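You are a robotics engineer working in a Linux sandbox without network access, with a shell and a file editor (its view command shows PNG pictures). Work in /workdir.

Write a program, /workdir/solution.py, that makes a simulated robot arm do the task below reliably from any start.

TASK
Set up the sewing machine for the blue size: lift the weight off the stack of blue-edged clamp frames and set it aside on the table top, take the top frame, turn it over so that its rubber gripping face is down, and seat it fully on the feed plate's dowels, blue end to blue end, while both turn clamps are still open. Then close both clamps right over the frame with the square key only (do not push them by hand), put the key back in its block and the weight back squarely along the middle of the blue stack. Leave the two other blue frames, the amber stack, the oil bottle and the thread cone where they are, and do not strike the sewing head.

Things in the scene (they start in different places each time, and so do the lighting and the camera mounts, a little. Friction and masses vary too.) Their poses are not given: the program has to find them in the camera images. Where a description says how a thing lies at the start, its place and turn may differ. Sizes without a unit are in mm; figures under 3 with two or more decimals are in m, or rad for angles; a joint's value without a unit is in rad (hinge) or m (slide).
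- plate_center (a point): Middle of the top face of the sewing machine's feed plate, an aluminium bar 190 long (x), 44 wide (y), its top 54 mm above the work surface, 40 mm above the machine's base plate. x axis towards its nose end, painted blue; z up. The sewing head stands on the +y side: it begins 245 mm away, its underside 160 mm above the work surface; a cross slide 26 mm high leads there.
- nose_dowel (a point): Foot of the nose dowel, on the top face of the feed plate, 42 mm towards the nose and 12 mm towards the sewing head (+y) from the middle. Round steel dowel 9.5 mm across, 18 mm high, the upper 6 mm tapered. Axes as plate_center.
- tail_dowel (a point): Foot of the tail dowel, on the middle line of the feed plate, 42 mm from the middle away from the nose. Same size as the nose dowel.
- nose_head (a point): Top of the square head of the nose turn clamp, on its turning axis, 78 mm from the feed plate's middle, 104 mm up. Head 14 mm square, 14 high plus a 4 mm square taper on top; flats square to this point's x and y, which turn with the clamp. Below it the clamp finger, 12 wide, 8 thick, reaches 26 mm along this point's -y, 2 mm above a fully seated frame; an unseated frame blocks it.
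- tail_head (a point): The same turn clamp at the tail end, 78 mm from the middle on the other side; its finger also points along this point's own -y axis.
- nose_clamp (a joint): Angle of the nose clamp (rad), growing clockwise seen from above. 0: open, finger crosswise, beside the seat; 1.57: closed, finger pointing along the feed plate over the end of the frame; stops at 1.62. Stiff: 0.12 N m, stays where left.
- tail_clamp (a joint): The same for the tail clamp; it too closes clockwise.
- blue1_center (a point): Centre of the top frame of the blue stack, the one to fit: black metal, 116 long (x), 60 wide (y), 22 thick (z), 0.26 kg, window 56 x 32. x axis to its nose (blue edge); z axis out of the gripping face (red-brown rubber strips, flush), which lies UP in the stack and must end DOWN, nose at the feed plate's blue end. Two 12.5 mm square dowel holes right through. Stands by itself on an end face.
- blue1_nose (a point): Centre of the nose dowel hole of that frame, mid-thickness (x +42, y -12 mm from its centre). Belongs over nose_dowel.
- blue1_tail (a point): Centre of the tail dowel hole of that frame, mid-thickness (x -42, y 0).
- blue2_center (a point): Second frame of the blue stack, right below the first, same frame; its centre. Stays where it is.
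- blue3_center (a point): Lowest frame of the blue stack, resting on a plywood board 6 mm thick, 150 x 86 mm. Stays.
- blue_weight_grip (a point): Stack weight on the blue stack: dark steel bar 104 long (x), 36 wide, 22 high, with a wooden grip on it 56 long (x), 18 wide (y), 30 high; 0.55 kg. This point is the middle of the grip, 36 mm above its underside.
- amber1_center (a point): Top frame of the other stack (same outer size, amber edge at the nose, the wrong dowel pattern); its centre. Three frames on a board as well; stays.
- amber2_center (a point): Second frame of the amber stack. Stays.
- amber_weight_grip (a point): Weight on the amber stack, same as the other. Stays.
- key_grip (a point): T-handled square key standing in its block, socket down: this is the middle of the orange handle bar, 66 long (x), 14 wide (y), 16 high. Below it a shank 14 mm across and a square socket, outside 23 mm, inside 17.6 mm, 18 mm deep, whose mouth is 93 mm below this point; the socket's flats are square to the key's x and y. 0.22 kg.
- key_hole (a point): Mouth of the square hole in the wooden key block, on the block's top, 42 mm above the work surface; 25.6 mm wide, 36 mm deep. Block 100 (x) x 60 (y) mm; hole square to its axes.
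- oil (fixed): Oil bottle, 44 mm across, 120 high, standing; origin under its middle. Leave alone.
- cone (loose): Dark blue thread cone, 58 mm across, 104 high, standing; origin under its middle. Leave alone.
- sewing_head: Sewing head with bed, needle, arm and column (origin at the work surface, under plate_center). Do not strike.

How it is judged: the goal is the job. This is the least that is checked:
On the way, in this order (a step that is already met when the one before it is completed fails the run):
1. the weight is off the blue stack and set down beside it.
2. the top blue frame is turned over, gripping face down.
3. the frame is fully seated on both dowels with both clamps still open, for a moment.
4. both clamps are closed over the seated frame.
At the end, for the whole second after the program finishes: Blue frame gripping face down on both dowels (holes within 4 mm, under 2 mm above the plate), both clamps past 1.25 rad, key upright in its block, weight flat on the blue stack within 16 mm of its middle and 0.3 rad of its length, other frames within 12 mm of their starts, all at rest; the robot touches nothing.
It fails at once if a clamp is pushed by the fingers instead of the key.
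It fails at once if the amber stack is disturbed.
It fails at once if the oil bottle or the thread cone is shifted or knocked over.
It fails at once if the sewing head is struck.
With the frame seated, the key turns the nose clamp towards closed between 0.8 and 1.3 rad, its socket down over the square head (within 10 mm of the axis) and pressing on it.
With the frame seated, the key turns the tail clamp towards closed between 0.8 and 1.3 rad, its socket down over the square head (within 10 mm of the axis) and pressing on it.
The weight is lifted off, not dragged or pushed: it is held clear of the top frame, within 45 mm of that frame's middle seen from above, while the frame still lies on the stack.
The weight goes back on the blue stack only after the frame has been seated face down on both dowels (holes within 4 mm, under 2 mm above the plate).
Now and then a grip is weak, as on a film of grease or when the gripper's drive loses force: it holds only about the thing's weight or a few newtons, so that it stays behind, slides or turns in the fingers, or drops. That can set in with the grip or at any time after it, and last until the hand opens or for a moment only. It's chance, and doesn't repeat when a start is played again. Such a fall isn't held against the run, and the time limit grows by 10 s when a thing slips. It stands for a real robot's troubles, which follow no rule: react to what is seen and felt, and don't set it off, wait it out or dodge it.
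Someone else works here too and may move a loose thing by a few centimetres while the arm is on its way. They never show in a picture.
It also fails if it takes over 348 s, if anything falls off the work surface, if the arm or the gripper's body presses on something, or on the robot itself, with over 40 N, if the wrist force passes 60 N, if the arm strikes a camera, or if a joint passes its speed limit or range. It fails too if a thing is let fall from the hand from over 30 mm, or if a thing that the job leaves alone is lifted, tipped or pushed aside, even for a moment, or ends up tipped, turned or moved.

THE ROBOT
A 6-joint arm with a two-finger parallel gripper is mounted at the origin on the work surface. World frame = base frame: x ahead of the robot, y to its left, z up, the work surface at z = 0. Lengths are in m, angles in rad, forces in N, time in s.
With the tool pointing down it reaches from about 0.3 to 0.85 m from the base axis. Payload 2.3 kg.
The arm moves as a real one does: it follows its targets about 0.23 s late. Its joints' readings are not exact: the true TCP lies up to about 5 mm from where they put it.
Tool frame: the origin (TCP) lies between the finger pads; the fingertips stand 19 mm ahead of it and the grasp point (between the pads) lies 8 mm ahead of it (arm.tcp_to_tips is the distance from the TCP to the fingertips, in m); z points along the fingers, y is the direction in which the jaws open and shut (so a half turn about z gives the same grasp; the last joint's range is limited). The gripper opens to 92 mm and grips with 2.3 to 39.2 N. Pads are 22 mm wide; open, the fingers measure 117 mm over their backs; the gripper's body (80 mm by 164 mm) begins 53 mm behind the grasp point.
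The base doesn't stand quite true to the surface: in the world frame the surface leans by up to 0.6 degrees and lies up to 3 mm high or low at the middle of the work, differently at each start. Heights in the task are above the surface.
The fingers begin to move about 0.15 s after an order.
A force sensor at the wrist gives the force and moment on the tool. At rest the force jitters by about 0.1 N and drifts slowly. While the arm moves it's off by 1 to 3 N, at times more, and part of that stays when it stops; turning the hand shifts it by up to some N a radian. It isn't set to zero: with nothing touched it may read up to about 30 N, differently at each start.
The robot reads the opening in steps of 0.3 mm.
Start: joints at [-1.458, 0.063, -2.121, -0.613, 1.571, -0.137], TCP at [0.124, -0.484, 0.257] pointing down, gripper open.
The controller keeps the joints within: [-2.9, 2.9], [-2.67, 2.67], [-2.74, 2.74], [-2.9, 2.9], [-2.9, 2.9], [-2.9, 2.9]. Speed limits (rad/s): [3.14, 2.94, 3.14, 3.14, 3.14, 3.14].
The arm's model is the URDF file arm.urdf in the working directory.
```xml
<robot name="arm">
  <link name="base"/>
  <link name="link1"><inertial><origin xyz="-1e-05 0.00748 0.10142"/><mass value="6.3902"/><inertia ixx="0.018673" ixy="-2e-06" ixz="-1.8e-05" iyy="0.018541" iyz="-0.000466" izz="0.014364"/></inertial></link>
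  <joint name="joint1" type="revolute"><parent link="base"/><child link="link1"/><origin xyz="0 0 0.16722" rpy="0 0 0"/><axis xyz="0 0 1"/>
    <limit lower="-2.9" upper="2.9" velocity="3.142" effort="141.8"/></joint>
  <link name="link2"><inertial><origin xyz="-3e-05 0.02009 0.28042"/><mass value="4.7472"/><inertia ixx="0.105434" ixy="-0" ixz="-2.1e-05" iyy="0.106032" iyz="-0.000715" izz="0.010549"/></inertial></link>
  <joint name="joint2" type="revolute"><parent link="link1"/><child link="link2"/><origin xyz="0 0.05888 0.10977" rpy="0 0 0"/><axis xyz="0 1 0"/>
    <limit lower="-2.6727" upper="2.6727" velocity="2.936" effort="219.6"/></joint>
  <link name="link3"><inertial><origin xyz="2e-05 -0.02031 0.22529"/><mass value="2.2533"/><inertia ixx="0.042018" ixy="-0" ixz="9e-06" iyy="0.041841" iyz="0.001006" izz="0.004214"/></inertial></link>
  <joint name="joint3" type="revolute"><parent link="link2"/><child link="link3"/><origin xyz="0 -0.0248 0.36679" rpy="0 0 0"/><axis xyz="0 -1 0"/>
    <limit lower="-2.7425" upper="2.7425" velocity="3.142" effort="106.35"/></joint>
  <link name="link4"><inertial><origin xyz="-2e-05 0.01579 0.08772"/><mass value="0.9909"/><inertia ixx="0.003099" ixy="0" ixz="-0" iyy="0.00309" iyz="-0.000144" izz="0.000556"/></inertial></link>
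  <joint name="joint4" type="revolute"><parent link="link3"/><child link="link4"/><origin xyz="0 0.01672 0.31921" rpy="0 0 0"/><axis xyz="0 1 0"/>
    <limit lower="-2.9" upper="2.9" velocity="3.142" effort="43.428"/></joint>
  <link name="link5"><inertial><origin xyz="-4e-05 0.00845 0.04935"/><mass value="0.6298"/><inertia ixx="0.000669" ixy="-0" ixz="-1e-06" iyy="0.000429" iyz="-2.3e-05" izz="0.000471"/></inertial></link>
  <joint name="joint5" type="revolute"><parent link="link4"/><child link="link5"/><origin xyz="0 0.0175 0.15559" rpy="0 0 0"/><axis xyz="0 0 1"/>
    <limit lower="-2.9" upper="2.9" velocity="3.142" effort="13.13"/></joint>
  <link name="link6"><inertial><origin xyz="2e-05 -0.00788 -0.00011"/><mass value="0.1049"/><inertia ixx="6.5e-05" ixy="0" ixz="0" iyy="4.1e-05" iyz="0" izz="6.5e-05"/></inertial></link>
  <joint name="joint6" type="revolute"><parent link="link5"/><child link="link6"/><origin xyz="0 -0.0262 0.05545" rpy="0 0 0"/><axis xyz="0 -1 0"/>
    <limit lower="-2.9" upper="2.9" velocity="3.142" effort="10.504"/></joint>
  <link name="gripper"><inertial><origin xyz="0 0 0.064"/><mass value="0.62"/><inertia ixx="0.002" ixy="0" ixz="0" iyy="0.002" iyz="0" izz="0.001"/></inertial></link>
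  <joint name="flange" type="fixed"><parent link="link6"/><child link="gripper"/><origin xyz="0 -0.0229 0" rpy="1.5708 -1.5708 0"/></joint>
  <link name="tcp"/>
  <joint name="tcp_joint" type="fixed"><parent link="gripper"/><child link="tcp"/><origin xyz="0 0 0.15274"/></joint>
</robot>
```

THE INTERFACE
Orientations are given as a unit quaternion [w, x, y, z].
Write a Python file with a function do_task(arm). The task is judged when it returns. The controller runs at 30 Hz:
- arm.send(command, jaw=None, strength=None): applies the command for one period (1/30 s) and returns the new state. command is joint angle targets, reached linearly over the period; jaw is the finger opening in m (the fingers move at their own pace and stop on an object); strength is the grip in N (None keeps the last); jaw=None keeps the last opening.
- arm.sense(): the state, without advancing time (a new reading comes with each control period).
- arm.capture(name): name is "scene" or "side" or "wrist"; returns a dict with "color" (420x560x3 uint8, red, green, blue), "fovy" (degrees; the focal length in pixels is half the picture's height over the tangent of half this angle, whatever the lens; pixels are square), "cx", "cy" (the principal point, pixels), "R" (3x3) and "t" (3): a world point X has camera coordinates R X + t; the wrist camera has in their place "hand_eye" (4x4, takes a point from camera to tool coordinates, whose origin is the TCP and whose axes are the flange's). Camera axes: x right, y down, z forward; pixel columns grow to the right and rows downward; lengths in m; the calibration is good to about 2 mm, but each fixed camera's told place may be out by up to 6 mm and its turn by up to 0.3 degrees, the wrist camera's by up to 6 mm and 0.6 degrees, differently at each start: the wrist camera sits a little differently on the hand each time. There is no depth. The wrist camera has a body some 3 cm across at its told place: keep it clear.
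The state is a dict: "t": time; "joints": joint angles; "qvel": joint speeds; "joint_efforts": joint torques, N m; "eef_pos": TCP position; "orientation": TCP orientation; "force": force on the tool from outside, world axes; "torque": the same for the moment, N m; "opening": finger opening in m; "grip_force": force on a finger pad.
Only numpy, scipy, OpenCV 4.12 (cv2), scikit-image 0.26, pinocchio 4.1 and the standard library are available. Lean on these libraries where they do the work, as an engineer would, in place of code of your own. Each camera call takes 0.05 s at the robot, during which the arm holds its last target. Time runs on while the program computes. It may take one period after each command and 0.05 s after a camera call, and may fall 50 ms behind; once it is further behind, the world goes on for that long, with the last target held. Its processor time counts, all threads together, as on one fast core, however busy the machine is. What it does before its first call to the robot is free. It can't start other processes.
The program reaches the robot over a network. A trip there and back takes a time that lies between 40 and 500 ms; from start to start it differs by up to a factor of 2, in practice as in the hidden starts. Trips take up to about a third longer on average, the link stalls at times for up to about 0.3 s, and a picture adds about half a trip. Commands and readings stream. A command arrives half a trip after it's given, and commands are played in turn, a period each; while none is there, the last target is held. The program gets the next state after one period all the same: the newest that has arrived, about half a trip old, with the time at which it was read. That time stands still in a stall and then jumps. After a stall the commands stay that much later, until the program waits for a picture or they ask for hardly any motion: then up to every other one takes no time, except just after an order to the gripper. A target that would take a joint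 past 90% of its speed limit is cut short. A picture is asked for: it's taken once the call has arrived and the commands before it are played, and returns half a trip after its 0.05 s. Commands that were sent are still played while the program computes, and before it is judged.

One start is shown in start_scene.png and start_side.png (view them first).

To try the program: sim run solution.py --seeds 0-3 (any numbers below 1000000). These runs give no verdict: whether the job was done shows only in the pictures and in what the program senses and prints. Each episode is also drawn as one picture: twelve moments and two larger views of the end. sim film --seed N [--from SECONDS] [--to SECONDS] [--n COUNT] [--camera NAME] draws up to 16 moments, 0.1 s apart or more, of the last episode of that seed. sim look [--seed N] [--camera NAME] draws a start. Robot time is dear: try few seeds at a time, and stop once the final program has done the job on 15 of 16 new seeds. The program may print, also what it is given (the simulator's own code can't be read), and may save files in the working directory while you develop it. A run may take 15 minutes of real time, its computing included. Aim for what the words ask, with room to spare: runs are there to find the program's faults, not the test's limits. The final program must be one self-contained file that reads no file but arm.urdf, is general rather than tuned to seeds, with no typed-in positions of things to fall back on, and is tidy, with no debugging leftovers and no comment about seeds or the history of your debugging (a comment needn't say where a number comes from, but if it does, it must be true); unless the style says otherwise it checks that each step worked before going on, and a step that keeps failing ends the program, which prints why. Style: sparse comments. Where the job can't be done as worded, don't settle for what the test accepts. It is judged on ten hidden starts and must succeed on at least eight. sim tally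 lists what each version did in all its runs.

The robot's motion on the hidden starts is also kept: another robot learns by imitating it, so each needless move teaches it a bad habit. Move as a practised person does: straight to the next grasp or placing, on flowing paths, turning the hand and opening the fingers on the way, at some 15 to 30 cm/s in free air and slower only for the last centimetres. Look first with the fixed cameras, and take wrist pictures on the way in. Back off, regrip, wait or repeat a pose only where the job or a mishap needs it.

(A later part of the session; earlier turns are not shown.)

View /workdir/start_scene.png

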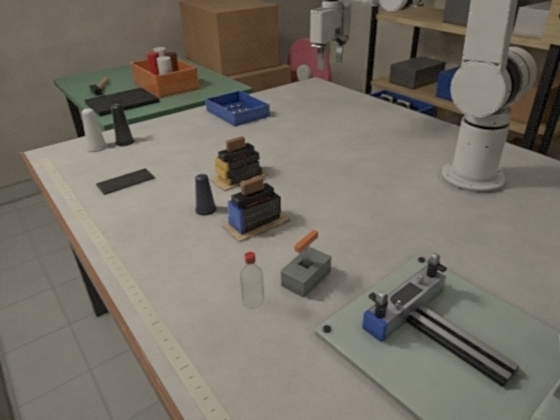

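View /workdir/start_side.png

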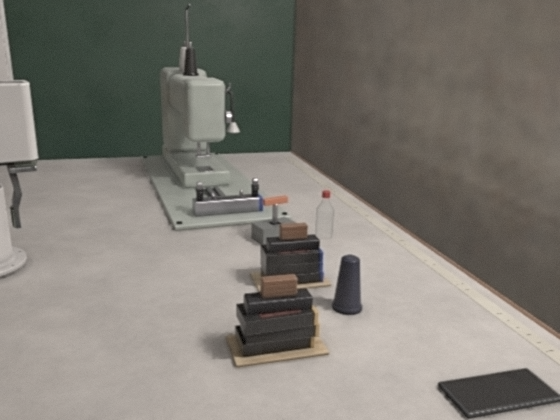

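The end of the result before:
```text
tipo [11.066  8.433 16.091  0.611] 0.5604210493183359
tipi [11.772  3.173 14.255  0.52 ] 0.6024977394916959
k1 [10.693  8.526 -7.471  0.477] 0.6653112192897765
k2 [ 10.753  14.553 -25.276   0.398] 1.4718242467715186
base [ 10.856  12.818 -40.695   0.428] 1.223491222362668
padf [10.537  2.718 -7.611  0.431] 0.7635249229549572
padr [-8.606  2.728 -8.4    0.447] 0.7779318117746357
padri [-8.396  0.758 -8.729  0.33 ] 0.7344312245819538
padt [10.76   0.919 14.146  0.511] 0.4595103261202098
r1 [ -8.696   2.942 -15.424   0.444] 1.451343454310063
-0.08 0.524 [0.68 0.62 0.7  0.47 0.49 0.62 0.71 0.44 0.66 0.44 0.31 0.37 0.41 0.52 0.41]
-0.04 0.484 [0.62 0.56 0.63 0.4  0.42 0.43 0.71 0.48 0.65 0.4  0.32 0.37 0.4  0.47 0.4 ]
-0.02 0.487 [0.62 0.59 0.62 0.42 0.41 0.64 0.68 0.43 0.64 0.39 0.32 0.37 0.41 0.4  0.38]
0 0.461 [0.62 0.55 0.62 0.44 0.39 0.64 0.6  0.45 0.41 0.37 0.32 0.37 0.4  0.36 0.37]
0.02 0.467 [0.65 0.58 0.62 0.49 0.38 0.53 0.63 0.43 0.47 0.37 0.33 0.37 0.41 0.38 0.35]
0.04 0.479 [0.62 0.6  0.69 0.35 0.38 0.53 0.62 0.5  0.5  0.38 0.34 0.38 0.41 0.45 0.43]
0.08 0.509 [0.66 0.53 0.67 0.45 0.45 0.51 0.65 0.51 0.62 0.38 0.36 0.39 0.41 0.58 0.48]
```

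```bash
cd /workdir; cat > dev/cal_body.py <<'E'

import pickle
def do_task(arm):
    s=arm.sense();q=s['joints'].copy();log=[];shots=[]
    d={n:arm.capture(n) for n in ("scene","side","wrist")};d['state']=s
    w=World();V=[View('scene',d['scene'],q,.092)]
    P=w.find(V,PLATE,'blue',np.array((.093,0,-.015)),[rigid((0,0,.054))],keep=3)[0][0];p=P[:3,3];print(p)
    DOWN=rigid(turn=np.pi*EX)
    def go(T,jaw=None,hold=30,shot=True,lin=False):
        nonlocal q
        q1=w.reach(T,q);n=int(30*max(.8,norm(w.tool(q)[:3,3]-T[:3,3])/.2,abs(q1-q).max()/.8))
        for i in range(1,n+hold):
            u=min(1,i/n);cmd=q+(q1-q)*(u if lin else 10*u**3-15*u**4+6*u**5);log.append((cmd,arm.send(cmd,jaw)))
        q=q1
        if shot:im=arm.capture('wrist');im['state']=arm.sense();shots.append(im)
    def at(tilt,yaw,back=.11):
        return rigid(p+[0,0,.03],tilt)@level((0,0,0),yaw)@DOWN@rigid((-.01,0,-back))
    go(level((.42,-.1,.26),0)@DOWN,hold=1,shot=False)
    for k,(tilt,yaw,jaw) in enumerate((((0,0,0),0,.092),((0,.7,0),0,.06),((0,-.4,0),0,.092),((.8,0,0),0,.03),((.8,0,0),-1.4,.092),((0,0,0),-1.6,.014),((0,0,0),1.6,.092),((.6,0,0),1.5,.06),((0,0,0),0,.092))):
        go(at(tilt,yaw,.13 if norm(tilt) else .09),jaw,lin=k in(2,5,8))
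    go(level((.36,-.05,.2),0)@DOWN,0,hold=1,shot=False)
    go(level((.36,-.05,.03),0)@DOWN,0)
    f0=arm.sense()['force'];z=.03;touch=[]
    while z>.008:
        z-=.003/30;q=w.reach(level((.36,-.05,z),0)@DOWN,q);s=arm.send(q);touch.append((z,s))
        if s['force'][2]-f0[2]>4:break
    for i in range(40):touch.append((z,arm.send(q)))
    for i in range(40):
        z+=.01/30;q=w.reach(level((.36,-.05,z),0)@DOWN,q);touch.append((z,arm.send(q)))
    d.update(shots=shots,log=log,touch=touch)
    pickle.dump(d,open(f'/workdir/data/c_{int(d["scene"]["t"][0]*1e4)}.pkl','wb'))
E
cat src/*.py dev/cal_body.py > cal.py; sim run cal.py --seeds 2-4; ls data
```

```text
seed 2: stopped at 46.51 s: the force at the wrist passed 60 N (46.51 s)
  peaks (forces smoothed over 0.04 s; joint_speed as a share of its limit): {'wrist_N': 60.17, 'joint_speed': 0.46}
  printed:
    [0.52888807 0.24330061 0.054     ]
seed 3: stopped at 45.45 s: the force at the wrist passed 60 N (45.45 s, 0.05 s of it while the program computed)
  peaks (forces smoothed over 0.04 s; joint_speed as a share of its limit): {'wrist_N': 60.08, 'joint_speed': 0.46}
  printed:
    [0.46433043 0.21393203 0.054     ]
seed 4: stopped at 43.51 s: the force at the wrist passed 60 N (43.51 s)
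  peaks (forces smoothed over 0.04 s; joint_speed as a share of its limit): {'wrist_N': 60.02, 'joint_speed': 0.46}
  printed:
    [0.55942759 0.22744461 0.054     ]
seed 2 drawn, picture: /workdir/pics/film_14_2.png
seed 3 drawn, picture: /workdir/pics/film_14_3.png
seed 4 drawn, picture: /workdir/pics/film_14_4.png
3 run
g0_17972.pkl
g1_18648.pkl
g2_18702.pkl
g3_18804.pkl
g4_24652.pkl
g5_25307.pkl
g6_25474.pkl
g7_26400.pkl
he1.pkl
t_5338.pkl
```

```bash
cd /workdir; python - <<'E'
p='dev/cal_body.py';s=open(p).read()
s=s.replace("    go(level((.36,-.05,.2),0)@DOWN,0,hold=1,shot=False)\n","    d.update(shots=shots,log=log);name=f'/workdir/data/c_{int(d[\"scene\"][\"t\"][0]*1e4)}.pkl';pickle.dump(d,open(name,'wb'))\n    go(level((.36,-.05,.2),0)@DOWN,0,hold=1,shot=False)\n")
s=s.replace(".05,.03),0)",".05,.026),0)").replace("z=.03;","z=.026;").replace("z-=.003/30","z-=.0006/30").replace(">4:break",">2:break")
s=s.replace("        if s['force'][2]","        if len(touch)%10==0 and abs(s['force'][2]-f0[2])>1:print(z,s['force']-f0)\n        if s['force'][2]")
s=s.replace("for i in range(40):touch.append((z,arm.send(q)))","for i in range(40):\n        touch.append((z,arm.send(q)));s=touch[-1][1]\n        if i%3==0:print(round(z*1000,2),(s['eef_pos'][2]*1000).round(2),(s['force']-f0).round(1))")
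open(p,'w').write(s)
E
cat src/*.py dev/cal_body.py > cal.py; sim run cal.py --seeds 2-4; ls data
```

```text
seed 2: ran (59.62 s)
  peaks (forces smoothed over 0.04 s; joint_speed as a share of its limit): {'wrist_N': 27.98, 'joint_speed': 0.46}
  printed:
    [0.52888807 0.24330061 0.054     ]
    0.016800000000000374 [-0.62348181  0.45920725  1.0249746 ]
    16.74 17.86 [-1.4  0.6  3. ]
    16.74 17.85 [-2.1  0.9  4.1]
    16.74 17.84 [-3.1  0.9  6.2]
    16.74 17.83 [-4.4  1.4  7.9]
    16.74 17.82 [-5.2  1.5  9.4]
    16.74 17.82 [-6.5  2.1 11. ]
    16.74 17.81 [-7.7  2.4 12.6]
    16.74 17.8 [-8.6  2.6 14.4]
    16.74 17.8 [-9.8  3.1 15.7]
    16.74 17.79 [-10.7   3.2  16.9]
    16.74 17.79 [-11.7   3.5  18.5]
    16.74 17.79 [-12.5   3.8  19.6]
    16.74 17.78 [-13.2   4.1  20.5]
    16.74 17.78 [-13.1   4.   20.7]
seed 3: ran (63.65 s)
  peaks (forces smoothed over 0.04 s; joint_speed as a share of its limit): {'wrist_N': 26.67, 'joint_speed': 0.46}
  printed:
    [0.46433043 0.21393203 0.054     ]
    12.86 13.9 [-1.7  0.5  2.5]
    12.86 13.88 [-2.5  0.8  4.1]
    12.86 13.87 [-3.4  1.1  6. ]
    12.86 13.86 [-4.3  1.2  7.4]
    12.86 13.86 [-5.5  1.7  9. ]
    12.86 13.85 [-6.6  1.9 10.6]
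    12.86 13.84 [-7.6  2.1 12. ]
    12.86 13.84 [-8.4  2.6 13.3]
    12.86 13.83 [-9.3  2.8 14.5]
    12.86 13.83 [-10.4   2.9  15.7]
    12.86 13.82 [-10.9   3.3  16.6]
    12.86 13.82 [-11.7   3.5  17.7]
    12.86 13.82 [-12.3   3.6  18.4]
    12.86 13.82 [-12.8   3.8  19.3]
seed 4: ran (49.21 s)
  peaks (forces smoothed over 0.04 s; joint_speed as a share of its limit): {'wrist_N': 21.98, 'joint_speed': 0.46}
  printed:
    [0.55942759 0.22744461 0.054     ]
    0.022000000000000162 [0.02169609 0.90266397 1.55142706]
    21.98 23.06 [-0.6  0.9  2.9]
    21.98 23.05 [-1.3  1.4  4.5]
    21.98 23.03 [-2.4  1.6  6.5]
    21.98 23.02 [-3.4  1.9  8.1]
    21.98 23.01 [-4.9  2.6 10.2]
    21.98 23.0 [-6.2  3.1 12. ]
    21.98 23.0 [-6.9  3.2 13.5]
    21.98 23.0 [-6.8  3.3 13.5]
    21.98 22.99 [-7.7  3.6 15.1]
    21.98 22.99 [-7.7  3.4 15.3]
    21.98 22.98 [-8.4  3.6 16.4]
    21.98 22.99 [-8.3  3.6 16.5]
    21.98 22.98 [-8.8  3.8 17.3]
    21.98 22.99 [-8.4  3.7 17.1]
seed 2 drawn, picture: /workdir/pics/film_17_2.png
seed 3 drawn, picture: /workdir/pics/film_17_3.png
seed 4 drawn, picture: /workdir/pics/film_17_4.png
3 run
c_5205.pkl
c_5620.pkl
c_5644.pkl
g0_17972.pkl
g1_18648.pkl
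g2_18702.pkl
g3_18804.pkl
g4_24652.pkl
g5_25307.pkl
g6_25474.pkl
g7_26400.pkl
he1.pkl
t_5338.pkl
```

```bash
cd /workdir; cat > dev/t4.py <<'E'
from lib import *
from scipy.optimize import least_squares
out={}
for f in sorted(glob.glob('data/c_*')):
    d=pickle.load(open(f,'rb'));V=[View(n,d[n],d['state']['joints'],.092) for n in('scene','side')];w=World()
    T=w.find(V[:1],PLATE,'blue',np.array((.093,0,-.015)),[rigid((0,0,.054))],keep=3)[0][0];p=Thing('p',PLATE);w.put(p,T,planar(.015,.1,1e-4,1e-3))
    C=[]
    for s in(1,-1):
        C.append(Thing('c',CLAMP));w.put(C[-1],level((s*.078,0,0),0 if s>0 else np.pi),planar(1e-4,.15,1e-4,1e-3),p)
    for v in V:w.measure(v,p,reaches=(6,4,2,2))
    W=[View('wrist',s,s['state']['joints'],s['state']['opening']) for s in d['shots'][:9]]
    print(f)
    P0=w.P.copy()
    for rep in range(2):
      if rep:
        w.P=P0.copy()
      for i,v in enumerate(W):
        g,sc=w.search([v],PLATE,w.pose(p),planar(.012,.05,.006),[p]) if not rep else (None,0)
        M,J=w.linearised(v,p);su=w.measure(v,p,g);M2=inv(w.camera(v))@w.pose(p)
        if not rep:print(i,round(su,2),show(w.pose(p)),'inn',show(inv(M)@M2))
    for v in W:
        M,J=w.linearised(v,p);x,_,su=align(v,PLATE,M,np.zeros(6),np.diag([.003]*3+[.02]*3)**2,w.blockers(v,[p]),(3,2,2));print('  resid',x*1000,round(su,2))
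    print(w.x[:18].reshape(3,6)*1000)
    s=d['touch'][-45][1];print('tip z at touch',(w.tool(s['joints'])[2,3]-.019)*1000)
    out[f]=w.x[:18].copy()
    sheet([draw(w,v,zoom=1) for v in W],3,'z'+f[-8:-4])
pickle.dump(out,open('data/he.pkl','wb'))
E
python dev/t4.py
cat > dev/dyn2.py <<'E'
from lib import *
d=pickle.load(open('data/c_5205.pkl','rb'));L=d['log']
t=np.array([s['t'] for c,s in L]);C=np.array([c for c,s in L]);Q=np.array([s['joints'] for c,s in L])
for k in (1,2,5):
    i=np.searchsorted(t,d['shots'][k]['state']['t']);print('move',k)
    for j in range(i-34,i,2):print(j-i+30,round(t[j]-t[i-30],2),((C[j]-C[i-1])*1000).round(1),((Q[j]-C[i-1])*1000).round(1),((CHAIN.forward(Q[j])-CHAIN.forward(C[i-1]))[:3,3]*1000).round(1))
    print((d['shots'][k]['state']['joints']-C[i-1])*1000)
E
python dev/dyn2.py
```

```text
data/c_5205.pkl
0 0.87 [562.9 227.5  54.    0.    0.   -4.6] inn [ 4.  -3.3 -6.2  1.  -0.2 -0. ]
1 0.64 [563.  227.6  54.    0.    0.   -4.6] inn [ 0.6 -0.1 -0.8 -0.2  0.3  0.1]
2 0.68 [563.2 228.2  54.    0.    0.   -4.6] inn [ 0.3 -0.3  0.5 -0.  -0.1 -0.1]
3 0.93 [562.7 225.4  54.    0.    0.   -4.6] inn [-0.5 -1.4  2.1 -0.1 -0.   0.2]
4 0.68 [564.  226.2  54.    0.    0.   -4.5] inn [-0.3  3.3  2.6  0.2  0.1  0.2]
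5 0.73 [563.6 226.6  54.    0.    0.   -4.6] inn [-0.9  0.4  0.2 -0.   0.   0. ]
6 0.93 [563.6 226.8  54.    0.    0.   -4.6] inn [-0.3  0.5  0.1 -0.  -0.1 -0. ]
7 0.39 [563.6 226.8  54.    0.    0.   -4.6] inn [ 0.  0.  0. -0.  0.  0.]
8 0.71 [563.7 226.9  54.    0.    0.   -4.6] inn [ 0.1  0.2 -0.  -0.  -0.   0. ]
  resid [-0.067  0.226  0.483  5.672 -6.124  1.757] 0.92
  resid [ -3.683  -0.159  -4.772 -11.55   16.357   5.95 ] 0.73
  resid [ 0.401 -0.366 -1.086 -3.656 -1.807 -0.925] 0.67
  resid [ -0.525  -0.21    1.071 -26.444 -13.602  -8.597] 0.97
  resid [ -1.389  -0.752   0.493   3.629 -13.076 -12.049] 0.81
  resid [-0.348  0.178 -0.572 -8.713  4.374 -4.241] 0.73
  resid [-0.091  0.269 -1.367 -7.243  6.987 -0.657] 0.85
  resid [ -0.318   0.58    2.829 -11.505  -4.291  -7.353] 0.74
  resid [ -0.411   0.812  -0.258 -14.707  -7.715   7.953] 0.91
[[  0.      0.      1.797 -13.467  -2.063   0.   ]
 [  2.016  -4.647  -0.639   9.655  -0.444   0.688]
 [ -2.596   1.303  -4.422   0.103   8.845   4.399]]
tip z at touch 5.719023063339011
data/c_5620.pkl
0 0.81 [462.  210.4  54.   -0.   -0.    0.8] inn [-5.  -5.9 -9.3 -0.6 -0.  -0.1]
1 0.73 [465.9 209.7  54.   -0.   -0.    0.9] inn [ 2.7 -0.1  2.4 -0.  -0.1 -0.1]
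2 0.81 [466.3 210.   54.   -0.   -0.    0.8] inn [ 0.  -0.1 -0.2 -0.1  0.  -0. ]
3 0.78 [466.3 207.6  54.   -0.   -0.    1. ] inn [-0.8 -0.5  2.1  0.1  0.2  0.2]
4 0.74 [464.6 208.1  54.   -0.   -0.    1.1] inn [-2.8 -1.7 -1.8  0.2  0.   0. ]
5 0.59 [464.6 208.1  54.   -0.   -0.    1. ] inn [-0.4 -0.1  0.1 -0.2  0.1  0. ]
6 0.46 [464.6 208.2  54.   -0.   -0.    1. ] inn [-0.3  0.2  0.2 -0.1 -0.   0. ]
7 0.52 [464.9 208.5  54.   -0.   -0.    1. ] inn [-0.5  0.5  0.5  0.  -0.1 -0. ]
8 0.72 [464.6 208.6  54.   -0.   -0.    0.9] inn [-0.3  0.2  0.2 -0.1  0.   0. ]
  resid [  0.253   0.051  -2.989 -18.507  -9.589   2.053] 0.82
  resid [-0.187 -0.107  0.02   9.813 -1.099 -1.061] 0.74
  resid [ 1.515 -0.484 -2.136 -1.656  3.563 -2.289] 0.83
  resid [-0.242 -0.134  0.904  1.89   2.125  0.425] 0.76
  resid [ -1.223  -1.284   2.495   1.377 -18.149   0.444] 0.61
  resid [  0.519   0.827   2.065 -10.234  -3.749   2.591] 0.79
  resid [ 0.464 -0.127  1.219 -7.853  3.251 -8.849] 0.7
  resid [  1.141   0.723   0.978 -14.924  -2.536  -1.421] 0.71
  resid [  1.333   0.01    2.029 -11.713  -4.687  -1.486] 0.76
[[ 0.     0.     4.414  2.54   9.673  0.   ]
 [ 0.36  -2.432  1.737 -0.968  2.344  0.634]
 [-1.23   2.298 -0.672  5.543  2.577  0.912]]
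tip z at touch 1.6325542497448615
data/c_5644.pkl
0 0.88 [526.2 237.4  54.    0.   -0.   -4.8] inn [ -3.  -10.   -7.8  -0.3   0.3  -0.9]
1 0.64 [531.4 237.5  54.    0.   -0.   -4.7] inn [ 0.7 -0.1  4.2 -0.1  0.1 -0. ]
2 0.81 [532.  238.   54.    0.   -0.   -4.8] inn [ 0.1 -0.3 -0.6 -0.2  0.  -0.1]
3 0.76 [532.6 236.   54.    0.   -0.   -4.6] inn [-0.4  0.4  2.1  0.   0.2  0.1]
4 0.63 [532.3 236.2  54.    0.   -0.   -4.5] inn [-1.2  0.   0.2  0.1  0.2  0.1]
5 0.66 [532.2 236.2  54.    0.   -0.   -4.5] inn [-0.5  0.2  0.1 -0.1  0.1  0. ]
6 0.64 [532.  236.2  54.    0.   -0.   -4.6] inn [-0.3 -0.1  0.1  0.   0.   0. ]
7 0.56 [532.3 236.4  54.    0.   -0.   -4.5] inn [-0.5  0.3  0.5  0.1  0.1  0.1]
8 0.64 [532.2 236.4  54.    0.   -0.   -4.6] inn [-0.1  0.1  0.1 -0.   0.   0. ]
  resid [  0.459  -0.268  -2.424 -10.87    3.375  -2.261] 0.84
  resid [-0.355 -0.04  -0.577  4.439  0.959  1.411] 0.77
  resid [-0.159 -0.335 -1.327  0.794 -9.735  1.705] 0.88
  resid [-0.691 -0.898  1.293 18.375  3.798  4.099] 0.74
  resid [  0.299  -1.258   1.816 -10.724   3.912   5.955] 0.75
  resid [-0.115  0.401  0.473 -1.449 -0.265  0.013] 0.77
  resid [-0.316 -0.528  0.386  1.648 -0.53  -2.32 ] 0.77
  resid [  0.501  -0.423   3.068 -17.199   4.051  -3.907] 0.81
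  resid [  0.138   0.288  -0.018 -16.046  -4.485  10.45 ] 0.73
[[ 0.     0.     2.094 -9.094  1.542  0.   ]
 [ 4.071 -2.256  3.671  0.987 -0.188 -0.027]
 [-0.504 -4.01  -6.228 -0.722 -7.516 -3.202]]
tip z at touch 2.3987868723311587
move 1
-4 -0.14 [ 0.2 -1.8 -4.4 -4.8 -0.4  0.4] [  17.9 -123.7 -308.9 -338.2  -28.8   26.9] [ 10.9   8.8 -13.5]
-2 -0.07 [ 0.  -0.2 -0.6 -0.6 -0.1  0. ] [  14.3  -96.1 -241.2 -265.8  -22.7   21.2] [ 10.3   7.4 -11.1]
0 0.0 [0. 0. 0. 0. 0. 0.] [  10.9  -69.2 -175.  -194.9  -16.7   15.7] [ 8.8  5.9 -8.6]
2 0.07 [0. 0. 0. 0. 0. 0.] [   8.3  -49.2 -125.8 -142.1  -12.3   11.5] [ 7.3  4.7 -6.6]
4 0.12 [0. 0. 0. 0. 0. 0.] [   6.4  -34.9  -90.5 -104.1   -9.     8.5] [ 5.9  3.8 -5.1]
6 0.18 [0. 0. 0. 0. 0. 0.] [  5.  -23.5 -62.3 -73.6  -6.5   6.1] [ 4.6  3.  -3.8]
8 0.27 [0. 0. 0. 0. 0. 0.] [  3.5 -11.9 -33.6 -42.3  -3.8   3.7] [ 3.1  2.2 -2.5]
10 0.33 [0. 0. 0. 0. 0. 0.] [  2.7  -6.3 -19.4 -26.1  -2.4   2.3] [ 2.1  1.8 -1.8]
12 0.4 [0. 0. 0. 0. 0. 0.] [  2.   -3.5 -11.7 -15.7  -1.5   1.4] [ 1.2  1.3 -1.3]
14 0.45 [0. 0. 0. 0. 0. 0.] [  1.5  -2.6  -8.5 -10.7  -1.    1. ] [ 0.6  1.  -0.9]
16 0.53 [0. 0. 0. 0. 0. 0.] [ 1.  -2.1 -5.4 -5.6 -0.5  0.5] [ 0.1  0.6 -0.3]
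18 0.58 [0. 0. 0. 0. 0. 0.] [ 0.7 -1.9 -4.  -3.8 -0.4  0.4] [-0.   0.4 -0. ]
20 0.65 [0. 0. 0. 0. 0. 0.] [ 0.5 -1.6 -2.6 -2.3 -0.2  0.2] [-0.   0.3  0.2]
22 0.73 [0. 0. 0. 0. 0. 0.] [ 0.3 -1.  -1.5 -1.2 -0.1  0.1] [-0.   0.2  0.2]
24 0.79 [0. 0. 0. 0. 0. 0.] [ 0.2 -0.7 -1.1 -0.8 -0.1  0.1] [-0.1  0.1  0.1]
26 0.87 [0. 0. 0. 0. 0. 0.] [ 0.1 -0.4 -0.8 -0.4 -0.   0.1] [-0.1  0.1  0. ]
28 0.93 [0. 0. 0. 0. 0. 0.] [ 0.1 -0.3 -0.5 -0.3 -0.   0. ] [-0.1  0.  -0. ]
[ 0.006 -0.021 -0.045 -0.015 -0.004  0.001]
move 2
-4 -0.15 [ -6.9  26.4  84.1 107.3  12.3  -7.9] [-35.6 128.3 407.1 519.2  60.2 -38.7] [ 84.7  20.  -42.8]
-2 -0.07 [-3.5 13.2 42.  53.7  6.2 -4. ] [-31.3 111.8 354.6 452.1  52.5 -33.8] [ 75.4  18.2 -38.7]
0 0.0 [0. 0. 0. 0. 0. 0.] [-27.8  98.6 312.6 398.5  46.3 -29.8] [ 67.6  16.5 -35.1]
2 0.05 [0. 0. 0. 0. 0. 0.] [-25.2  88.6 281.1 358.3  41.7 -26.9] [ 61.6  15.2 -32.2]
4 0.1 [0. 0. 0. 0. 0. 0.] [-22.6  78.7 249.6 318.   37.1 -23.9] [ 55.4  13.7 -29.2]
6 0.2 [0. 0. 0. 0. 0. 0.] [-17.4  58.9 186.5 237.5  27.8 -18. ] [ 42.4  10.6 -22.7]
8 0.27 [0. 0. 0. 0. 0. 0.] [-13.9  45.6 144.5 183.9  21.7 -14. ] [ 33.4   8.3 -18. ]
10 0.32 [0. 0. 0. 0. 0. 0.] [-10.9  34.1 107.8 137.   16.3 -10.6] [ 25.4   6.1 -13.7]
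12 0.39 [0. 0. 0. 0. 0. 0.] [-7.7 21.6 68.5 89.2 10.9 -7.1] [16.2  3.7 -9.5]
14 0.47 [0. 0. 0. 0. 0. 0.] [-5.1 11.3 36.7 52.7  6.8 -4.5] [ 8.4  1.5 -6.3]
16 0.53 [0. 0. 0. 0. 0. 0.] [-3.8  6.  21.  32.5  4.4 -2.9] [ 4.8  0.5 -4.1]
18 0.6 [0. 0. 0. 0. 0. 0.] [-2.8  3.6 13.4 19.6  2.7 -1.8] [ 3.3  0.1 -2.2]
20 0.66 [0. 0. 0. 0. 0. 0.] [-2.2  2.8 10.  12.6  1.8 -1.2] [ 2.7  0.1 -1.1]
22 0.72 [0. 0. 0. 0. 0. 0.] [-1.6  2.4  7.3  7.6  1.1 -0.8] [ 2.1  0.1 -0.6]
24 0.8 [0. 0. 0. 0. 0. 0.] [-1.   2.   4.7  4.3  0.7 -0.5] [ 1.4  0.1 -0.4]
26 0.87 [0. 0. 0. 0. 0. 0.] [-0.7  1.5  3.   2.6  0.4 -0.3] [ 0.9  0.  -0.4]
28 0.91 [0. 0. 0. 0. 0. 0.] [-0.5  1.2  2.3  2.   0.3 -0.2] [ 0.7  0.  -0.3]
[-0.017  0.079  0.166  0.083  0.022 -0.013]
move 5
-4 -0.12 [-57.7  -4.9 -26.   -2.8 109.2 -92.9] [-266.   -22.4 -119.6  -13.   503.3 -427.6] [ -5.5 -59.2  -9.1]
-2 -0.07 [-28.8  -2.4 -13.   -1.4  54.6 -46.4] [-244.7  -20.6 -110.   -12.   463.2 -393.5] [ -5.6 -54.5 -10.2]
0 0.0 [0. 0. 0. 0. 0. 0.] [-212.6  -17.9  -95.6  -10.4  402.7 -342. ] [ -5.5 -47.4 -11.4]
2 0.08 [0. 0. 0. 0. 0. 0.] [-176.7  -14.8  -79.4   -8.7  334.9 -284.3] [ -5.1 -39.6 -11.8]
4 0.14 [0. 0. 0. 0. 0. 0.] [-151.6  -12.7  -68.1   -7.4  287.4 -243.8] [ -4.7 -34.2 -11.6]
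6 0.21 [0. 0. 0. 0. 0. 0.] [-122.8  -10.3  -55.2   -6.   232.9 -197.5] [ -4.1 -27.9 -10.8]
8 0.27 [0. 0. 0. 0. 0. 0.] [ -97.6   -8.1  -43.8   -4.7  185.3 -156.9] [ -3.4 -22.4  -9.5]
10 0.34 [0. 0. 0. 0. 0. 0.] [ -65.3   -5.4  -29.3   -3.2  124.6 -105.3] [ -2.4 -15.1  -7.2]
12 0.41 [0. 0. 0. 0. 0. 0.] [-40.3  -3.3 -17.8  -2.1  80.7 -68.1] [-1.6 -8.6 -4.6]
14 0.46 [0. 0. 0. 0. 0. 0.] [-26.5  -2.1 -11.4  -1.6  56.8 -47.7] [-1.1 -5.  -3. ]
16 0.55 [0. 0. 0. 0. 0. 0.] [-11.6  -0.9  -4.9  -0.8  28.7 -23.8] [-0.7 -1.5 -1.4]
18 0.6 [0. 0. 0. 0. 0. 0.] [ -7.6  -0.6  -3.4  -0.5  19.4 -16. ] [-0.6 -0.9 -1. ]
20 0.68 [0. 0. 0. 0. 0. 0.] [-4.5 -0.3 -2.4 -0.2 10.7 -8.8] [-0.5 -0.7 -0.8]
22 0.74 [0. 0. 0. 0. 0. 0.] [-3.2 -0.3 -1.8 -0.1  6.3 -5.1] [-0.3 -0.8 -0.6]
24 0.82 [0. 0. 0. 0. 0. 0.] [-2.4 -0.2 -1.2 -0.   3.4 -2.7] [-0.1 -0.8 -0.4]
26 0.88 [0. 0. 0. 0. 0. 0.] [-1.9 -0.2 -0.8 -0.   2.1 -1.6] [ 0.  -0.7 -0.2]
28 0.94 [0. 0. 0. 0. 0. 0.] [-1.4 -0.1 -0.5 -0.   1.2 -0.9] [ 0.1 -0.6 -0.1]
[-0.075 -0.006 -0.035  0.008  0.033  0.001]
```

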